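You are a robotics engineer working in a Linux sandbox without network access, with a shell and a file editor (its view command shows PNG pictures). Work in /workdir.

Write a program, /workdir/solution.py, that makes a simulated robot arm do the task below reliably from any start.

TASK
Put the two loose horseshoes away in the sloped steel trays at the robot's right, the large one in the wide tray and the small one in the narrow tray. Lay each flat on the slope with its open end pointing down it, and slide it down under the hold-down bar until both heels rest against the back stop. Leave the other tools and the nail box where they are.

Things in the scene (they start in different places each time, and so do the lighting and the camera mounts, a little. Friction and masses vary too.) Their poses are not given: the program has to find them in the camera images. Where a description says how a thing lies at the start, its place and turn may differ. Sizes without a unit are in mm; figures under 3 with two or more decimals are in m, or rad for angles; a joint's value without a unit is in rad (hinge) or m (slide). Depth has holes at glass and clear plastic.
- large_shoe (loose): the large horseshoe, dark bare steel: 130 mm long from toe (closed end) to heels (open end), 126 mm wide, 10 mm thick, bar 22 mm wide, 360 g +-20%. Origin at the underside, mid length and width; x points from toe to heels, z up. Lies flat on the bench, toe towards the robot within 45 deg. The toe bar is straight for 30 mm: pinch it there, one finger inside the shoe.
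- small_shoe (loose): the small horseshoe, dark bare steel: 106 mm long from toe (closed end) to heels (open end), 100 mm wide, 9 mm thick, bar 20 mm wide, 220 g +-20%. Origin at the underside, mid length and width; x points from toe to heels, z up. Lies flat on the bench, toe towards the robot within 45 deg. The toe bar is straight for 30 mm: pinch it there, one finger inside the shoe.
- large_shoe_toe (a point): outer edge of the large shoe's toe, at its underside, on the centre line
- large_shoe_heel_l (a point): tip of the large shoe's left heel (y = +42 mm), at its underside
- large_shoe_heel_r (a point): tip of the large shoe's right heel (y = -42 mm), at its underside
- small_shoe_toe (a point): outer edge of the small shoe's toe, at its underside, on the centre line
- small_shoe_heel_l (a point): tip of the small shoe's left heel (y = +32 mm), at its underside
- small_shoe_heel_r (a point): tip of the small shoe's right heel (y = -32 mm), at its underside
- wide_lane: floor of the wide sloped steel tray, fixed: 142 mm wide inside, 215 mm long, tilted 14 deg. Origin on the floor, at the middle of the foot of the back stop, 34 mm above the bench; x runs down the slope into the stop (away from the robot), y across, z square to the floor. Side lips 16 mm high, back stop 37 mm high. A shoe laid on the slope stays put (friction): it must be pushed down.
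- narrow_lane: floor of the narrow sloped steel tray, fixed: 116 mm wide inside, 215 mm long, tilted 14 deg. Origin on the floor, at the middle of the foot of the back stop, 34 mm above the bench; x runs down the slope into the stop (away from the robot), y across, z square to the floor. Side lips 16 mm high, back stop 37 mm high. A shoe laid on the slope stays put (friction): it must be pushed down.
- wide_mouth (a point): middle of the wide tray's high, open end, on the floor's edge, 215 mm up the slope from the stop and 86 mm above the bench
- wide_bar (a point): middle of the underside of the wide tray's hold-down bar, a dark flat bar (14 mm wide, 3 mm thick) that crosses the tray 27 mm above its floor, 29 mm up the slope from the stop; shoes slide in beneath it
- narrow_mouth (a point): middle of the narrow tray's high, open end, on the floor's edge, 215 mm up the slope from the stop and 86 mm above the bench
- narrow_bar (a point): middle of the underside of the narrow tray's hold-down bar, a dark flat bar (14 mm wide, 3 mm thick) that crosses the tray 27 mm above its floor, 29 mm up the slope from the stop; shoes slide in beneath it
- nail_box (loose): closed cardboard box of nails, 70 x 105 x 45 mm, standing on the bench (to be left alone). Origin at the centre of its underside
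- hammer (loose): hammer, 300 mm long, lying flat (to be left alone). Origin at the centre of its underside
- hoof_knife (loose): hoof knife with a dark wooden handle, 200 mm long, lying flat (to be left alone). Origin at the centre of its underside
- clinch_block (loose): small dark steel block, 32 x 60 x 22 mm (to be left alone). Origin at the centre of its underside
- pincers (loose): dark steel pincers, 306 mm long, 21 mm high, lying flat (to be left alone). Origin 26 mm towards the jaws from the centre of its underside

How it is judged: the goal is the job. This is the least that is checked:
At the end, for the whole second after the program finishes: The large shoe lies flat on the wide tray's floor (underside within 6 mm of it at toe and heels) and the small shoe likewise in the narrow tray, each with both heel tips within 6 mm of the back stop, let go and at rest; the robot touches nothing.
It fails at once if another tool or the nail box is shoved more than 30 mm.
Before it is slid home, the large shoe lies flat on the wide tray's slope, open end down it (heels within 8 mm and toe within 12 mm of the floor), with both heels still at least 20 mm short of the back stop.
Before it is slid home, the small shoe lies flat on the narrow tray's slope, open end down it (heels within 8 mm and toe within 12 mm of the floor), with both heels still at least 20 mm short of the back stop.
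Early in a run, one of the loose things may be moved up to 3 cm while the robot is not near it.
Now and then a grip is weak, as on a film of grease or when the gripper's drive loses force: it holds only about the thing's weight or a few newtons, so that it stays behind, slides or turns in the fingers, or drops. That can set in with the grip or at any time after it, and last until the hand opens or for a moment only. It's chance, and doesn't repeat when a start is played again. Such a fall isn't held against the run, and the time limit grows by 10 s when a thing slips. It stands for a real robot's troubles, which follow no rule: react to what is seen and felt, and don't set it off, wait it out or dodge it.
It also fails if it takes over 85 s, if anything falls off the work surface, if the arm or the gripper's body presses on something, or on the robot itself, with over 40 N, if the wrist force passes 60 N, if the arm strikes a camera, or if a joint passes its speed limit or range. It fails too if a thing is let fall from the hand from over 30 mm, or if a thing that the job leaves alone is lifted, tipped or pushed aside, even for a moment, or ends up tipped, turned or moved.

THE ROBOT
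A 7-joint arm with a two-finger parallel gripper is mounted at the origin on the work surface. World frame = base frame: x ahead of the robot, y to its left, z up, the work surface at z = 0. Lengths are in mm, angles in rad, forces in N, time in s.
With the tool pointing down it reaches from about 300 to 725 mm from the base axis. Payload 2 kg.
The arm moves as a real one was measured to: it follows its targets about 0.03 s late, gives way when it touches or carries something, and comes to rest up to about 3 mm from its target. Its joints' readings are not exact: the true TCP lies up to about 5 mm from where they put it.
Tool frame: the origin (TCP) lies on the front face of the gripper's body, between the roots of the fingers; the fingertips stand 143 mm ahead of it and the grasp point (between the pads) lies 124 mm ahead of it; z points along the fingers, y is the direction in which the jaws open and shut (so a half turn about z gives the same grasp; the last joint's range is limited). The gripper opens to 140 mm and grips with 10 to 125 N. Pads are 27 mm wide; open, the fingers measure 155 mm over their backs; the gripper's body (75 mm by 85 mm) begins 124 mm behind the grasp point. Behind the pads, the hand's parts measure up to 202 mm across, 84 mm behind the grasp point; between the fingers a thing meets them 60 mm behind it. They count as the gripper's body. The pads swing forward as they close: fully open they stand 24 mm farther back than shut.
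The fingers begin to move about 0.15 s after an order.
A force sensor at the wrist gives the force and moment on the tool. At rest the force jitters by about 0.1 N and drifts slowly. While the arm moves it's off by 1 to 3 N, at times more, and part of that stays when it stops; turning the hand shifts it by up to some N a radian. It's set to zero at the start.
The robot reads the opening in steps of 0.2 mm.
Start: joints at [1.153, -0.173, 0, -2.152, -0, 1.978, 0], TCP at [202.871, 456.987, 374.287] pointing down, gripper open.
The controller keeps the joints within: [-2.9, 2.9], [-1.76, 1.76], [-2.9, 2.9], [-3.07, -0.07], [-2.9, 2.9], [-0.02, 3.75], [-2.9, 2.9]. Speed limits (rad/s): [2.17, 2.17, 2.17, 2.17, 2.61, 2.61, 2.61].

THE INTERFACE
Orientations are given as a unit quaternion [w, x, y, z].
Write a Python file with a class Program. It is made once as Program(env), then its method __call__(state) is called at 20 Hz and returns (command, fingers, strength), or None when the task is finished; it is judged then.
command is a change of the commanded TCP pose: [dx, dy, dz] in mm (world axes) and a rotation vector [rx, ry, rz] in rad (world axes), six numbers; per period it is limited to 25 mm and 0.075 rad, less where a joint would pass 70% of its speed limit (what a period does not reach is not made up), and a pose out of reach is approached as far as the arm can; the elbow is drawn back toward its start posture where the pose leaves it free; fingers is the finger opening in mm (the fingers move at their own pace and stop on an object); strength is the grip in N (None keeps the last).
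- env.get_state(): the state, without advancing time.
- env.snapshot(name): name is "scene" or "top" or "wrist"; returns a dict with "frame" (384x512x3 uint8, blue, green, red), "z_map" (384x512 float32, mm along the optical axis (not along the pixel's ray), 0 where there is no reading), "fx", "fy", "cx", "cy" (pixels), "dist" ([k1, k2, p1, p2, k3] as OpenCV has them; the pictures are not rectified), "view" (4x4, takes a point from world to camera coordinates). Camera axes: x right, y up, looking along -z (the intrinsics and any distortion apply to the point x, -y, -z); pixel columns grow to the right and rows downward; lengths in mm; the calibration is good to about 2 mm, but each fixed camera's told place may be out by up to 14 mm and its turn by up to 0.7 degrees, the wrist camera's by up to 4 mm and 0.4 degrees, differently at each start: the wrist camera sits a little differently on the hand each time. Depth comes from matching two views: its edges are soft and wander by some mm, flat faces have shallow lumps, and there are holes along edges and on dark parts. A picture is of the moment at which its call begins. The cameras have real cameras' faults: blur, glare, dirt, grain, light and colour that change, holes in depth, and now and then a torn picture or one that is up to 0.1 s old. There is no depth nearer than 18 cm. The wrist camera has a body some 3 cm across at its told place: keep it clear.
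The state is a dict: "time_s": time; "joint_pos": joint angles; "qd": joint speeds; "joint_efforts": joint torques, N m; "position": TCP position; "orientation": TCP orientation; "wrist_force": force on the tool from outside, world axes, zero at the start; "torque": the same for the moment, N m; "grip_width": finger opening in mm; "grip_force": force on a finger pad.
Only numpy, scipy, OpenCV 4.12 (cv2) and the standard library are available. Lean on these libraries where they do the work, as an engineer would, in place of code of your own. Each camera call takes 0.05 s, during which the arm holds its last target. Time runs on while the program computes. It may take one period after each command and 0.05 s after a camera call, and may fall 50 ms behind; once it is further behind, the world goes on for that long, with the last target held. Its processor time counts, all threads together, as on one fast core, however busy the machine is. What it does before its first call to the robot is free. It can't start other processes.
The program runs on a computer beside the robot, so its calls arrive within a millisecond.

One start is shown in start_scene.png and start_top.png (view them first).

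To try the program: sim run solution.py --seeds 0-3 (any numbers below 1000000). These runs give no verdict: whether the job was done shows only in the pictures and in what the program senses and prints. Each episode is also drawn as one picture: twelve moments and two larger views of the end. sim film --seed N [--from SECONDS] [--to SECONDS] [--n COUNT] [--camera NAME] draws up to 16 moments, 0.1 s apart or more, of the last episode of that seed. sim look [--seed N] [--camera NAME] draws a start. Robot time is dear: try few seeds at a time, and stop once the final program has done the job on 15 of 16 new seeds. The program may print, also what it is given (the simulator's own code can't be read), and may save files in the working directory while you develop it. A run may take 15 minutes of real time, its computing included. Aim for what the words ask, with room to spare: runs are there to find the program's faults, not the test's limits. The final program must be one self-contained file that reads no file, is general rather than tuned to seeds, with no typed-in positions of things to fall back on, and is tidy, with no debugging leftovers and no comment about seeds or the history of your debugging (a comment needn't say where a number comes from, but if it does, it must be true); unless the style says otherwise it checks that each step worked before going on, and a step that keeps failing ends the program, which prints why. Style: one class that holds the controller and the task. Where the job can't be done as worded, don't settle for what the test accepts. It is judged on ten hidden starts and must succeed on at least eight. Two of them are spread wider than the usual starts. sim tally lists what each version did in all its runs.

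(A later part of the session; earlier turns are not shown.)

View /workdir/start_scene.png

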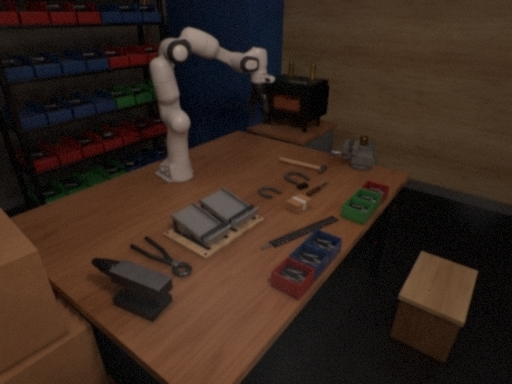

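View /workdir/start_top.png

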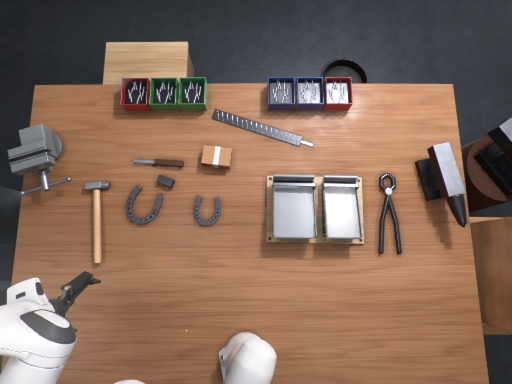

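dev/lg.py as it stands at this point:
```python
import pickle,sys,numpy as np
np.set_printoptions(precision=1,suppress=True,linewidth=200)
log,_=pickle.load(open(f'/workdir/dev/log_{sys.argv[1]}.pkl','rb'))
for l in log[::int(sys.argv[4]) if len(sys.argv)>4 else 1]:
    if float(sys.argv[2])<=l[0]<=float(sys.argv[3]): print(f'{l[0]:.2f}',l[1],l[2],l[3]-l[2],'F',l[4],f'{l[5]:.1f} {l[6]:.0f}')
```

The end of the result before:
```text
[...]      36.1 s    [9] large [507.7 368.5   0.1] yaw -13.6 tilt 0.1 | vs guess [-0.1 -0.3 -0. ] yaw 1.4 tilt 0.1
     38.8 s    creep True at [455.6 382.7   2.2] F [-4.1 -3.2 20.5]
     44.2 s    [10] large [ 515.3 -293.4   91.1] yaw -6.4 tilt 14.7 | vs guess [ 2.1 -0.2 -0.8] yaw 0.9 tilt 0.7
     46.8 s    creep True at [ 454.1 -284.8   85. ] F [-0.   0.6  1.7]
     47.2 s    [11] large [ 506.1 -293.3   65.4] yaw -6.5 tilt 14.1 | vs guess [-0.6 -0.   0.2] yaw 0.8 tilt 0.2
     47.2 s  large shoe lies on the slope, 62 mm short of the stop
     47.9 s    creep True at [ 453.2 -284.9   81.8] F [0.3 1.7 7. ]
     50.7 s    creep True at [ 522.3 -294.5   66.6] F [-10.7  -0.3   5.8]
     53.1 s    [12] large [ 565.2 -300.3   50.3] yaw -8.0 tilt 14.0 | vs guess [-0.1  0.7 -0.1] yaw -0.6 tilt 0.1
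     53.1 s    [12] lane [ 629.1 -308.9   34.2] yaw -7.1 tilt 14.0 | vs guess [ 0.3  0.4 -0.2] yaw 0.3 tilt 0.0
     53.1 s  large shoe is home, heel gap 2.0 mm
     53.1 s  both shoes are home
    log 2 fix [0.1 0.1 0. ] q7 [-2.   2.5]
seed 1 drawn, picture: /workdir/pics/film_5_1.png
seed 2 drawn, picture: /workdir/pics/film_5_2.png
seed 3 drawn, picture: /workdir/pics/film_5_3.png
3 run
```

View /workdir/pics/film_5_2.png

```bash
cd /workdir; python3 dev/lg.py 3 10.8 28.3 2; echo; python3 dev/lg.py 3 38.5 46 2
```

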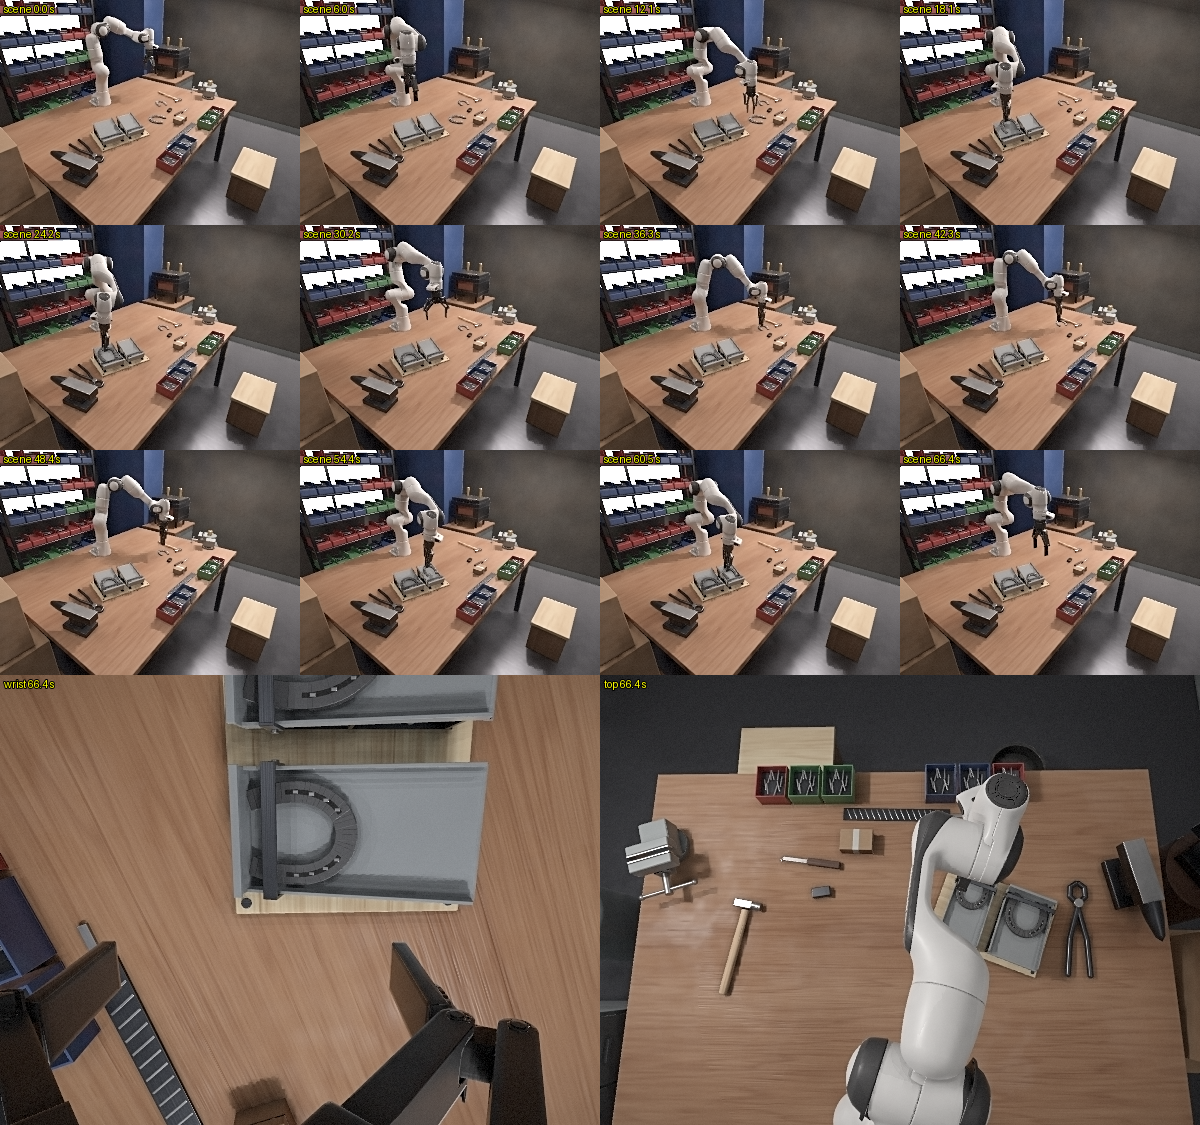

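```text
10.92  [582.9 -10.5 195.2] [-2.   2.  -5.9] F [-0.2 -0.4  1.2] 140.1 0
11.02  [580.7  -8.4 190.1] [ -4.4   4.2 -14.1] F [-0.  -0.5  2.1] 130.2 0
11.12  [575.5  -3.4 174.6] [ -6.3   6.  -19.7] F [-1.7  0.   1.7] 105.1 0
11.22  [567.2   4.5 151. ] [ -7.6   7.1 -24.1] F [ 0.3 -0.1  2.5] 80.2 0
11.32  [556.4  14.3 122. ] [ -6.6   6.5 -23.7] F [-1.9 -0.1  0.7] 55.1 0
11.42  [546.   24.4  91.9] [ -3.5   3.3 -15.3] F [ 0.4  0.7 -0.2] 44.1 0
11.52  [539.5  31.1  69.9] [-1.8  1.2 -7.4] F [-0.5  0.3 -2.7] 44.1 0
11.62  [536.2  34.7  58.7] [-0.7 -0.3 -2.7] F [-0.1  0.6 -1.8] 44.1 0
11.72  [534.7  36.2  55. ] [ 0.4 -1.5 -0. ] F [-0.4  0.5 -0.3] 44.1 0
11.82  [535.   35.9  55. ] [ 0.1 -1.2  0. ] F [-0.  -0.3  0.5] 44.1 0
11.92  [535.   35.3  55. ] [ 0.1 -0.6 -0. ] F [-0.4 -0.1  0.3] 44.1 0
12.02  [535.   35.3  55. ] [ 0.1 -0.6  0. ] F [-0.3 -0.1  0.1] 44.1 0
12.12  [535.   35.3  54.9] [ 0.1 -0.6  0.1] F [-0.1  0.   0. ] 44.1 0
12.22  [535.   35.1  54.9] [ 0.1 -0.4  0.1] F [ 0.1 -0.2  0.3] 44.1 0
12.32  [535.   34.9  54.9] [ 0.1 -0.2  0.1] F [-0.3 -0.1  0.2] 44.1 0
12.42  [535.   34.8  54.8] [ 0.1 -0.1  0.1] F [-0.1  0.   0.2] 44.1 0
12.52  [535.   34.7  54.8] [ 0.1 -0.   0.1] F [-0.1 -0.3 -0. ] 44.1 0
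12.62  [535.   34.6  54.8] [0.1 0.1 0.2] F [-0.  -0.1  0.2] 44.1 0
12.72  [535.1  34.5  54.8] [0.  0.2 0.2] F [-0.2 -0.1  0.2] 44.1 0
13.09  [535.1  34.5  54.8] [ 0.   0.2 -2.6] F [-0.3  0.1  0.2] 44.1 0
13.19  [534.9  34.4  53.6] [ 0.2  0.3 -9.6] F [ 0.2 -0.8  1.2] 44.1 0
13.29  [534.4  34.8  45.5] [  0.7  -0.1 -10.8] F [-0.   1.2  1.2] 44.1 0
13.39  [534.2  35.1  32.9] [ 0.9 -0.4 -7.5] F [ 0.6  0.3 -1.4] 44.1 0
13.49  [534.7  35.3  22.8] [ 0.4 -0.6 -6.1] F [-0.3  0.1 -0.5] 44.1 0
13.59  [534.8  35.5  15.7] [ 0.3 -0.8 -2.6] F [-1.3 -0.9 -1.1] 44.1 0
13.69  [535.   35.6  12.2] [ 0.1 -0.9  0.8] F [-0.1 -0.1 -0.9] 44.1 0
13.79  [535.5  35.4  12.8] [-0.4 -0.7  0.2] F [-0.3 -0.5  0.1] 44.1 0
13.89  [535.9  35.1  13.5] [-0.8 -0.4 -0.5] F [-0.3 -0.1  0.2] 44.1 0
13.99 creep [535.9  35.   13.5] [-0.8 -0.3 -0.8] F [-0.3  0.   0.1] 44.1 0
14.09 creep [535.7  34.8  13.3] [-0.6 -0.1 -1.9] F [ 0.2 -0.2  0.2] 44.1 0
14.19 creep [534.6  34.6  12.5] [ 0.5  0.1 -2.9] F [-0.4 -0.   0.6] 44.1 0
14.29 creep [534.4  34.6  10.9] [ 0.7  0.1 -3.2] F [-0.1  0.2 -0.3] 44.1 0
14.39 creep [534.7  34.6   8.4] [ 0.4  0.1 -2.8] F [-0.1 -0.5 -0.3] 44.1 0
14.49 creep [534.8  34.5   6. ] [ 0.3  0.1 -2.6] F [-0.  -0.1  0.1] 44.1 0
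14.59 creep [534.9  34.5   4.1] [ 0.2  0.1 -2.9] F [-0.7  0.4  0.6] 44.1 0
14.69 creep [535.   34.6   2. ] [ 0.1  0.1 -3. ] F [-0.1  0.   0.5] 44.1 0
14.79  [535.5  34.6   1.7] [-0.4  0.1 -2. ] F [-2.2 -0.   6.3] 44.1 3
14.89  [535.6  34.6   1.8] [-0.5  0.   1.2] F [-1.5  0.3  1.7] 44.1 1
14.99  [536.1  34.5   2.6] [-1.   0.1  2.1] F [-1.1 -0.3 -0.6] 44.1 0
15.09  [536.6  34.5   5.1] [-1.5  0.1 -0.4] F [-1.1  0.5  0.6] 44.1 0
15.19  [535.8  34.7   5.7] [-0.7  0.  -1.1] F [-0.5  0.4 -0.4] 44.1 0
15.29  [535.4  34.6   5.5] [-0.3  0.1 -0.8] F [-0.6 -0.1  0.2] 44.1 0
15.39  [535.3  34.5   5.5] [-0.2  0.2 -0.8] F [-0.5 -0.   0.1] 44.1 0
15.49  [535.2  34.6   5.4] [-0.1  0.1 -0.7] F [-0.4  0.   0.3] 44.1 0
15.59  [535.2  34.6   5.3] [-0.1  0.1 -0.6] F [-0.4  0.1  0.1] 44.1 0
15.69  [535.2  34.6   5.3] [-0.1  0.  -0.6] F [-0.3  0.1  0. ] 39.9 0
15.79  [535.2  34.6   5.3] [-0.1  0.1 -0.6] F [-0.4  0.   0.2] 31.2 0
15.89  [535.2  34.6   5.5] [-0.1  0.  -0.8] F [0.3 0.2 0.7] 23.2 16
15.99  [535.1  34.4   6. ] [-0.   0.3 -1.3] F [ 0.5 -0.4 -0.7] 17.9 70
16.09  [535.1  34.4   6. ] [-0.   0.3 -1.3] F [-0.7 -0.1  2.4] 17.9 69
16.19  [535.1  34.4   6. ] [-0.   0.3  1.5] F [-0.6 -0.1  2.6] 17.9 69
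16.29  [535.3  34.4   6.6] [-0.2  0.2 10.9] F [ 0.6  0.1 -4. ] 17.9 69
16.39  [534.5  34.4  13.7] [ 0.6  0.3 17.7] F [-0.2 -0.9 -5.9] 17.7 69
16.49  [535.3  34.4  31. ] [-0.2  0.3 14.3] F [ 0.2 -1.9 -4.1] 17.7 69
16.59  [535.2  34.5  48.8] [-0.3 -0.4 10.3] F [ 0.5 -1.  -1.6] 17.7 69
16.69  [534.   33.8  60.9] [-0.8 -4.8  8.9] F [-1.2  1.1 -3.6] 17.7 69
16.79  [532.2  29.1  69.9] [ -2.9 -11.3   8.4] F [-0.5  1.2 -3.2] 17.7 69
16.89  [528.1  16.4  77.6] [ -4.9 -16.7  10.2] F [-1.1  0.9 -1.7] 17.7 69
16.99  [521.8  -4.6  86.9] [ -7.1 -20.7  11.5] F [ 1.6  0.9 -5. ] 17.7 69
17.09  [512.3 -31.9  98. ] [ -7.9 -23.2  10.2] F [ 0.6  3.4 -2.8] 17.7 69
17.19  [500.9 -63.4 108.5] [ -7.1 -22.9   6.3] F [-2.3 -1.  -2.1] 17.7 69
17.29  [489.6 -95.3 115.1] [ -6.7 -22.7   3.3] F [ 0.5  1.  -1.5] 17.7 69
17.39  [ 478.3 -125.9  117.5] [ -6.3 -24.2   2.7] F [-0.4  2.2 -2.2] 17.7 69
17.49  [ 467.3 -156.7  118.6] [ -6.2 -25.4   2.1] F [-0.1 -0.1 -4. ] 17.7 69
17.59  [ 456.5 -188.9  118.7] [ -6.3 -25.1   0.9] F [ 2.5  0.8 -1.8] 17.7 69
17.69  [ 445.5 -220.9  117.3] [ -6.3 -25.1   0.7] F [-0.7 -0.1 -3. ] 17.7 69
17.79  [ 434.6 -252.5  115. ] [ -6.1 -25.1   1.2] F [-0.6 -0.5 -4.1] 17.7 69
17.89  [ 424. -284.  113.] [ -5.  -21.5   1.8] F [-0.9 -1.7 -3.2] 17.7 69
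17.99  [ 414.7 -311.9  111.4] [ -2.9 -14.6   2.8] F [-1.7 -2.4 -2.6] 17.7 69
18.09  [ 408.4 -331.7  110.6] [-1.4 -8.8  3.3] F [-0.  -1.5 -3.7] 17.7 69
18.19  [ 405.1 -343.1  111. ] [-0.4 -4.2  2.8] F [ 0.7 -1.9 -3.4] 17.7 69
18.29  [ 403.7 -348.1  111.4] [ 0.6 -0.4  2.3] F [-0.3 -0.7 -3. ] 17.7 69
18.39  [ 404.  -347.9  111.4] [ 0.2 -0.6  2.4] F [-0.3 -0.5 -3.5] 17.7 69
18.49  [ 404.7 -346.8  111.1] [-0.5 -1.7  2.7] F [-0.1  0.6 -3.4] 17.7 69
18.59  [ 404.6 -347.   110.9] [-0.3 -1.5  2.9] F [-0.4  0.3 -3.5] 17.7 69
18.69  [ 404.3 -347.7  110.8] [-0.1 -0.9  2.9] F [-0.2 -0.2 -2.9] 17.7 69
18.79  [ 404.4 -347.6  110.9] [-0.1 -0.9  2.9] F [-0.3  0.3 -3. ] 17.7 69
18.89  [ 404.6 -347.4  110.9] [-0.4 -1.2  2.9] F [-0.3  0.3 -3.2] 17.7 69
18.99  [ 404.6 -347.4  110.9] [-0.4 -1.2  2.9] F [-0.1  0.4 -3.3] 17.7 69
19.09  [ 404.5 -347.5  110.8] [-0.3 -1.   2.9] F [-0.4 -0.1 -3.3] 17.7 69
19.19  [ 404.5 -347.5  110.9] [-0.3 -1.   2.9] F [-0.4  0.1 -3.2] 17.7 69
19.29  [ 404.6 -347.4  110.9] [-0.3 -1.1  2.9] F [-0.3  0.1 -3.2] 17.7 69
20.01  [ 404.6 -347.5  110.8] [-0.4 -0.8  2.1] F [-0.5 -0.1 -3.3] 17.7 69
20.11  [ 404.6 -347.2  110.6] [-0.6 -0.7  0.6] F [-0.1  0.1 -3.1] 17.7 69
20.21  [ 404.1 -346.5  109.4] [-0.2 -1.   0.1] F [-0.2  0.6 -3.3] 17.7 69
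20.31  [ 403.9 -346.1  107.2] [-0.1 -0.9  0.6] F [ 0.1 -0.2 -3. ] 17.7 69
20.41  [ 403.7 -345.6  105.3] [-0.1 -1.   1. ] F [-0.1  0.  -3.4] 17.7 69
20.51  [ 403.6 -345.2  104.1] [ 0.  -1.4  2. ] F [-0.7  0.4 -3.5] 17.7 69
20.61  [ 403.5 -345.3  104. ] [ 0.1 -1.3  2. ] F [-0.1  0.5 -3.3] 17.7 69
20.71  [ 403.6 -345.8  104.9] [-0.1 -0.7  1.2] F [ 0.3  0.4 -3.3] 17.7 69
20.81  [ 403.8 -346.   105.4] [-0.2 -0.5  0.7] F [-0.5  0.  -3. ] 17.7 69
20.91  [ 403.7 -345.8  105.1] [-0.1 -0.7  0.9] F [-0.6  0.  -3.1] 17.7 69
21.01  [ 403.6 -345.7  105. ] [-0.  -0.8  1. ] F [-0.2  0.2 -3.1] 17.7 69
21.11  [ 403.6 -345.7  104.9] [ 0.  -0.8  1.1] F [-0.4  0.3 -3.2] 17.7 69
21.21  [ 403.5 -345.8  104.9] [ 0.1 -0.8  1.1] F [-0.4  0.1 -3.1] 17.7 69
21.31  [ 403.5 -345.7  104.9] [ 0.  -0.8  1.2] F [-0.4  0.2 -3.2] 17.7 69
21.41  [ 403.6 -345.7  104.9] [ 0.  -0.8  1.1] F [-0.3 -0.  -3.3] 17.7 69
21.51 creep [ 403.6 -345.7  104.9] [-0.2 -0.7  0.4] F [-0.3  0.2 -3.3] 17.7 69
21.61 creep [ 403.3 -345.7  104.5] [-0.6 -0.5 -2.1] F [-0.4  0.1 -3. ] 17.7 69
21.71 creep [ 402.3 -345.3  102.1] [-0.4 -0.5 -3.6] F [-0.7 -0.2 -2.2] 17.7 69
21.81 creep [ 400.9 -344.9   97.8] [-0.  -0.6 -3.7] F [-0.4 -0.7 -3.6] 17.7 69
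21.91 creep [ 400.1 -344.7   92.8] [-0.1 -0.4 -2.2] F [ 0.1 -0.4 -2.4] 17.7 69
22.01 creep [ 399.6 -344.7   88.9] [-0.2 -0.2 -1.1] F [ 0.3 -0.4 -3.3] 17.7 69
22.11 creep [ 399.1 -344.5   86.6] [-0.3 -0.1 -1.3] F [-0.2 -0.2 -2.9] 17.7 69
22.21  [ 398.6 -344.3   84.8] [-0.  -0.2 -0.7] F [0.3 0.9 7.8] 17.7 70
22.31  [ 398.7 -344.4   84.7] [-0.2 -0.1 -0.7] F [-0.4  0.8  0.7] 17.7 70
22.41  [ 398.7 -344.5   84.5] [-0.2 -0.  -0.4] F [-0.4 -0.3 -0. ] 27.6 0
23.10 creep [ 398.9 -344.8   84.6] [-0.6  0.3 -1.4] F [-0.3  0.1  0.2] 38.0 0
23.20 creep [ 398.8 -344.7   84.4] [-0.8  0.4 -2.7] F [-0.1  0.1  0.6] 38.0 0
23.30 creep [ 398.2 -344.4   83.2] [-0.6  0.2 -3.4] F [-0.4  0.1  0.4] 38.0 0
23.40  [ 397.6 -344.1   81.2] [ 0.  -0.  -1.3] F [ 1.8  1.2 17.5] 38.0 12
23.50  [ 398.1 -344.3   81.4] [-0.1 -0.   0.6] F [-0.5 -0.1  0.3] 38.0 0
23.60  [ 398.8 -344.8   82. ] [-0.5  0.4  1.1] F [-0.2  0.1  0.4] 38.0 0
23.70  [ 399.5 -345.3   83.2] [-1.2  0.9 -0.1] F [ 0.  -0.1  0.7] 38.0 0
23.80  [ 399.  -344.9   83.4] [-0.7  0.5 -0.4] F [-0.3  0.   0.3] 38.0 0
23.90 creep [ 398.9 -344.8   83.4] [ 0.1  0.1 -0.5] F [-0.5 -0.   0.3] 38.0 0
24.00 creep [ 399.1 -344.7   83.4] [ 2.5 -1.1 -1.2] F [-0.9 -0.1  0.2] 38.0 0
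24.10 creep [ 401.5 -345.4   83. ] [ 3.8 -1.8 -1.8] F [-0.4  0.1  0.3] 38.0 0
24.20 creep [ 405.4 -347.1   81.5] [ 4.  -1.7 -1.4] F [-1.6  0.4  3.2] 38.0 1
24.30 creep [ 408.2 -348.3   80.4] [ 5.5 -2.3 -1.4] F [-1.6  0.6  0.3] 38.0 1
24.40 creep [ 413.2 -350.7   79. ] [ 5.  -1.7 -1.3] F [-1.5  0.3  2. ] 38.0 1
24.50 creep [ 417.5 -352.4   77.9] [ 5.2 -1.8 -1.4] F [-1.4 -0.   1.7] 38.0 1
24.60 creep [ 421.9 -354.2   76.8] [ 5.3 -1.8 -1.5] F [-1.2  0.6  1.1] 38.0 1
24.70 creep [ 426.3 -356.1   75.7] [ 5.4 -1.7 -1.6] F [-1.8 -0.3  0.5] 38.0 1
24.80 creep [ 430.8 -357.9   74.5] [ 5.6 -1.7 -1.6] F [-1.5  1.2  1.5] 38.0 1
24.90 creep [ 435.2 -359.8   73.3] [ 5.7 -1.6 -1.7] F [-1.5  1.5  1.8] 38.0 1
25.00 creep [ 439.6 -361.6   72.1] [ 5.8 -1.6 -1.7] F [-1.4  1.9  1.8] 38.0 1
25.10 creep [ 444.1 -363.4   71. ] [ 5.9 -1.6 -1.7] F [-1.6 -0.1  1.9] 38.0 1
25.20 creep [ 448.6 -365.2   69.8] [ 6.  -1.7 -1.8] F [-1.2  1.1  1.5] 38.0 1
25.30 creep [ 453.  -366.9   68.6] [ 5.  -1.3 -1.5] F [-1.6  0.9  1.4] 38.0 1
25.40 creep [ 456.7 -368.3   67.3] [ 4.1 -1.  -1. ] F [-1.3  0.8  1.6] 38.0 1
25.50 creep [ 458.9 -369.1   66.7] [ 4.3 -1.2 -1. ] F [-3.7  0.6  3.4] 38.0 2
25.60 creep [ 459.  -369.2   66.6] [ 6.3 -1.9 -1.5] F [-4.7  1.   3.1] 38.0 2
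25.70 creep [ 459.3 -369.4   66.5] [ 8.1 -2.6 -1.9] F [-6.8  1.6  4. ] 38.0 3
25.80 creep [ 459.6 -369.5   66.4] [ 9.9 -3.2 -2.4] F [-8.6  1.9  4.7] 38.0 4
25.90 creep [ 459.8 -369.7   66.3] [11.6 -3.9 -2.8] F [-10.2   2.    5.3] 38.0 5
26.00  [ 459.6 -369.7   66.2] [ 3.5 -0.5 -0.5] F [-8.1  1.   4.1] 38.0 5
26.10  [ 458.9 -369.5   66.5] [-4.   2.5  1.4] F [-2.  -1.5  0.3] 38.0 1
26.20  [ 455.7 -366.8   68.2] [-0.8 -0.2 -0.2] F [-1.1  0.7 -0.7] 38.0 0
26.30  [ 453.  -364.8   70.1] [ 1.8 -2.2 -2.2] F [-0.8  0.1  0.8] 38.0 0
26.40  [ 453.6 -365.3   68.9] [ 1.2 -1.6 -1. ] F [-0.4  0.3  0.1] 38.0 0
26.50  [ 453.7 -365.8   67.2] [ 1.3 -1.2  1.4] F [-0.4  0.1 -0.5] 38.0 0
26.60  [ 454.6 -366.6   68. ] [ 1.7 -1.   6.4] F [-0.8  0.5 -0.8] 38.0 0
26.70  [ 456.9 -368.1   73. ] [ 1.4 -0.3 10.9] F [-0.6  0.6 -2.2] 38.0 0
26.80  [ 459.1 -368.9   84. ] [ 1.4 -0.3  9.5] F [-0.5 -0.5  0.6] 38.0 0
26.90  [ 461.4 -369.5   96. ] [ 1.3 -0.5  7.3] F [-0.1 -0.2 -0.2] 38.0 0
27.00  [ 463.2 -370.2  105. ] [ 1.  -0.4  5.3] F [-1.4  0.8 -0.6] 38.0 0
27.10  [ 464.7 -370.8  111.1] [-0.2  0.1  0.6] F [0.1 0.5 0.5] 38.0 0
27.20  [ 464.8 -370.8  112.4] [-0.4 -0.9  1.7] F [-0.1 -0.2 -0.5] 38.0 0
27.30  [ 464.9 -371.3  113.3] [-0.9 -3.9  9.6] F [ 0.2  0.7 -1.9] 38.0 0
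27.40  [ 466.  -375.8  122.4] [-2.8 -5.7 16.5] F [-0.5  1.3 -2.4] 60.3 0
27.50  [ 465.4 -384.   142.1] [-3.2 -6.7 19.7] F [ 1.3  0.1 -1.8] 85.5 0
27.60  [ 463.5 -394.2  168.8] [-2.6 -7.6 20.9] F [-0.7 -1.9 -1.8] 110.4 0
27.70  [ 461.6 -405.4  198.4] [-1.8 -6.1 15.8] F [ 0.1 -0.3  1. ] 135.5 0
27.80  [ 459.4 -414.8  223.7] [-0.5 -3.7  7.9] F [ 0.5 -2.6  1.5] 139.9 0
27.90  [ 457.9 -420.   238. ] [ 0.6 -2.6  3.9] F [-0.8  0.3  2. ] 139.9 0
28.00  [ 457.6 -422.3  244. ] [ 0.8 -1.6  1.5] F [-0.   0.2  0.1] 139.9 0
28.10  [ 457.8 -423.3  245.9] [ 0.5 -0.7 -0.1] F [-0.4 -0.1  0.6] 139.9 0

38.52  [412.9 380.6   5.4] [-0.4 -0.2 -0.3] F [ 0.1 -0.2  0. ] 42.0 0
38.62  [412.9 380.7   5.4] [-0.3 -0.3 -0.3] F [ 0.1 -0.3 -0.3] 42.0 0
38.73  [412.8 380.7   5.4] [-0.3 -0.3 -0.3] F [-0.2 -0.1 -0. ] 33.5 0
38.83  [413.1 380.5   5.4] [-0.5 -0.1 -0.3] F [-0.7  0.4  0.9] 24.9 2
38.92  [412.6 381.2   6. ] [-0.  -0.8 -0.8] F [-0.2 -0.1 -0.1] 18.4 55
39.02  [412.5 381.2   6.1] [ 0.1 -0.8 -1. ] F [-0.4  0.5  1.3] 16.9 70
39.12  [412.5 381.2   6.1] [ 0.1 -0.8 -0.3] F [-0.6  0.5  1.6] 16.9 69
39.23  [412.5 381.3   6.2] [ 0.  -0.9  5.9] F [-0.4  0.6 -1.4] 16.9 69
39.33  [412.7 380.7   9.6] [-0.1 -0.3 14.5] F [ 0.  -0.5 -4.6] 16.7 74
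39.42  [413.4 380.6  22.8] [-0.8 -0.1 14. ] F [ 1.2  0.4 -3.6] 16.7 73
39.52  [413.2 380.8  40. ] [-0.6 -0.7  9.5] F [ 0.2  0.6 -1.3] 16.7 73
39.62  [412.5 380.2  52.6] [ 0.7 -4.2  7. ] F [-0.3  0.5 -1.5] 16.7 73
39.73  [412.9 376.2  60.6] [  1.7 -12.2   2.3] F [-0.1  1.9 -1.3] 16.7 73
39.83  [414.9 363.7  63.5] [  2.3 -19.9   0.2] F [-0.4  2.5 -0.7] 16.7 73
39.92  [417.6 339.2  62.4] [  3.3 -23.9   2.5] F [-1.8  1.4 -1.8] 16.7 73
40.02  [422.4 307.7  63.1] [  2.9 -27.7   3.2] F [-1.3  1.  -1.2] 16.7 73
40.12  [428.3 271.1  65.8] [  1.8 -28.4   2.1] F [ 0.1  0.3 -1.8] 16.7 73
40.23  [432.6 231.9  67.6] [  2.3 -26.4   1.8] F [-0.1 -0.9 -1.8] 15.0 96
40.33  [436.6 195.1  68.6] [  1.6 -15.7   1.9] F [-0.2 -1.  -3.7] 14.6 89
40.42  [440.3 169.   69.9] [-0.7 -0.7  1.1] F [ 1.5 -3.2 -1.6] 14.6 85
40.52  [441.  162.1  70.5] [-1.4  6.1  0.6] F [ 0.2 -2.7 -1.8] 14.6 85
40.62  [439.  167.6  70.5] [0.7 0.7 0.6] F [ 0.3  1.5 -1.8] 14.6 84
40.73  [438.1 169.8  70.5] [ 1.5 -1.5  0.6] F [-0.4  0.7 -2.2] 14.6 84
40.83  [438.8 168.1  70.5] [0.9 0.2 0.6] F [ 0.4 -0.4 -2. ] 14.6 84
40.92  [439.  167.5  70.5] [0.6 0.7 0.6] F [ 0.3 -0.1 -2.2] 14.6 84
41.28  [438.8 168.1  70.5] [0.9 0.2 2.1] F [ 0.1 -0.2 -2.1] 14.6 84
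41.38  [438.9 168.3  70.9] [ 0.7 -0.1  4.7] F [-0.2 -0.  -2.9] 14.6 84
41.48  [439.2 168.7  73.7] [ 0.4 -0.4  4.9] F [ 0.4  0.1 -3.2] 14.6 84
41.58  [439.1 168.9  77.9] [0.3 1.4 3.8] F [ 0.4 -0.7 -2. ] 14.6 84
41.68  [438.9 171.2  81.2] [-0.7  7.8  2.9] F [ 0.3 -1.4 -2.3] 14.6 84
41.78  [437.3 179.9  83.4] [-1.2 15.8  0.5] F [ 0.2 -2.3 -2.8] 14.6 84
41.88  [434.5 198.9  84.3] [-1.7 21.4 -1.9] F [-0.2 -2.  -3.3] 14.6 84
41.98  [430.1 226.9  83.3] [-1.6 25.6 -3.1] F [ 1.2 -1.4 -1.1] 14.6 84
42.08  [424.  260.5  79.9] [-0.2 27.6 -2.8] F [-1.8 -0.3 -1.9] 14.6 84
42.18  [418.4 297.8  76.2] [ 1.  24.  -2.4] F [ 1.6  1.1 -2.3] 14.6 84
42.28  [413.3 331.7  72.4] [ 2.6 16.7 -1.3] F [0.6 0.3 0.3] 14.6 84
42.38  [410.1 356.4  69. ] [ 3.3 10.5 -0.1] F [ 0.4 -0.4 -2.1] 14.6 84
42.48  [409.5 372.4  67. ] [ 2.5  5.3 -2.5] F [-0.7  0.5 -2.6] 14.6 84
42.58  [408.4 380.2  63.3] [ 3.1  0.7 -6.6] F [-0.2  1.3 -1.4] 14.6 84
42.68  [407.8 381.8  55.1] [ 3.7 -0.8 -6.3] F [-0.9 -0.9 -2.2] 14.6 84
42.78  [409.7 380.5  46. ] [ 1.9  0.5 -5.1] F [ 0.  -0.  -2.3] 14.6 84
42.88  [410.4 379.9  38.2] [ 1.2  1.2 -4. ] F [ 1.6 -0.3 -1.8] 14.6 84
42.98  [409.5 380.7  32. ] [2.1 0.3 0.1] F [-0.3 -0.3 -2.8] 14.6 84
43.08  [409.4 381.2  29.8] [ 2.1 -0.2  2.3] F [-0.4 -0.1 -2.4] 14.6 84
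43.18  [410.3 380.9  30.6] [1.2 0.1 1.2] F [ 0.3 -0.5 -1.4] 14.6 84
43.28  [410.6 380.8  30.8] [1.  0.2 0.5] F [-0.2 -0.4 -2.2] 14.6 84
43.38  [410.5 380.8  30.8] [1.  0.2 0.1] F [-0.1 -0.2 -2.3] 14.6 84
43.48  [410.6 380.5  30.7] [ 0.9  0.5 -0.2] F [-0.   0.1 -2.3] 14.6 84
43.58  [410.7 380.1  30.4] [ 0.9  0.9 -0.3] F [ 0.2 -0.3 -2.1] 14.6 84
43.68  [410.8 380.1  29.9] [0.7 0.9 0.1] F [-0.2  0.1 -2. ] 14.6 84
43.78  [410.8 380.2  29.7] [0.8 0.8 0.3] F [ 0.1 -0.1 -2.1] 14.6 84
43.88  [410.8 380.2  29.7] [0.7 0.8 0.3] F [-0.  -0.1 -2. ] 14.6 84
43.98  [410.8 380.2  29.7] [0.7 0.8 0.3] F [-0.  -0.  -1.9] 14.6 84
44.08  [410.8 380.2  29.7] [0.7 0.8 0.3] F [ 0.2  0.  -2.1] 14.6 84
44.18  [410.8 380.3  29.7] [0.7 0.8 0.3] F [-0.1 -0.2 -2.1] 14.6 84
44.28  [410.8 380.3  29.7] [0.7 0.8 0.3] F [ 0.   0.1 -2. ] 14.6 84
44.38  [410.8 380.3  29.7] [0.7 0.8 0.3] F [ 0.1 -0.1 -2.2] 14.6 84
44.48  [410.9 380.3  29.7] [0.7 0.8 0.3] F [-0.   0.1 -2. ] 14.6 84
44.58  [410.8 380.3  29.7] [0.7 0.7 0.3] F [-0.2 -0.1 -2.1] 14.6 84
44.68 creep [410.9 380.3  29.7] [ 0.7  0.7 -0.4] F [ 0.1 -0.2 -2.1] 14.6 84
44.78 creep [410.8 380.2  29.3] [ 0.7  0.8 -3. ] F [ 0.2 -0.2 -1.4] 14.6 84
44.88 creep [410.7 380.3  26.4] [ 0.8  0.7 -4.1] F [-0.6 -0.2 -1.2] 14.6 84
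44.98 creep [410.7 380.6  21.2] [ 0.8  0.4 -3.4] F [-0.1 -1.1 -3.4] 14.6 84
45.08 creep [410.9 380.8  16.1] [ 0.7  0.2 -2. ] F [ 0.3 -0.1 -2.5] 14.6 84
45.18 creep [411.1 381.   12.5] [ 0.5 -0.  -1.3] F [-0.2 -0.5 -2.3] 14.6 84
45.28 creep [411.2 381.1  10.3] [ 0.4 -0.1 -1.6] F [-0.4  0.2 -1.9] 14.6 84
45.38  [411.3 381.2   8.3] [ 0.3 -0.2 -0.8] F [-5.2 -2.5 13.3] 14.6 86
45.48  [411.3 381.3   8.3] [ 0.2 -0.3 -0.8] F [-1.3 -0.8  1.7] 14.6 85
45.58  [411.4 381.3   8.1] [ 0.1 -0.2 -0.6] F [-0.4 -0.2 -0.4] 24.5 0
45.68  [412.1 381.4   8.1] [-0.5 -0.4 -0.7] F [ 0.2 -0.4  0.1] 35.9 0
45.78  [412.1 381.3   8.2] [-0.6 -0.3 -0.7] F [-0.2 -0.4  0.1] 36.1 0
45.88  [412.1 381.4   8.2] [-0.9 -0.2  2. ] F [-0.2 -0.2 -0.1] 42.0 0
45.98  [412.5 382.2   9.7] [-2.3 -0.5  9. ] F [ 0.3 -0.4 -1.1] 42.0 0
```

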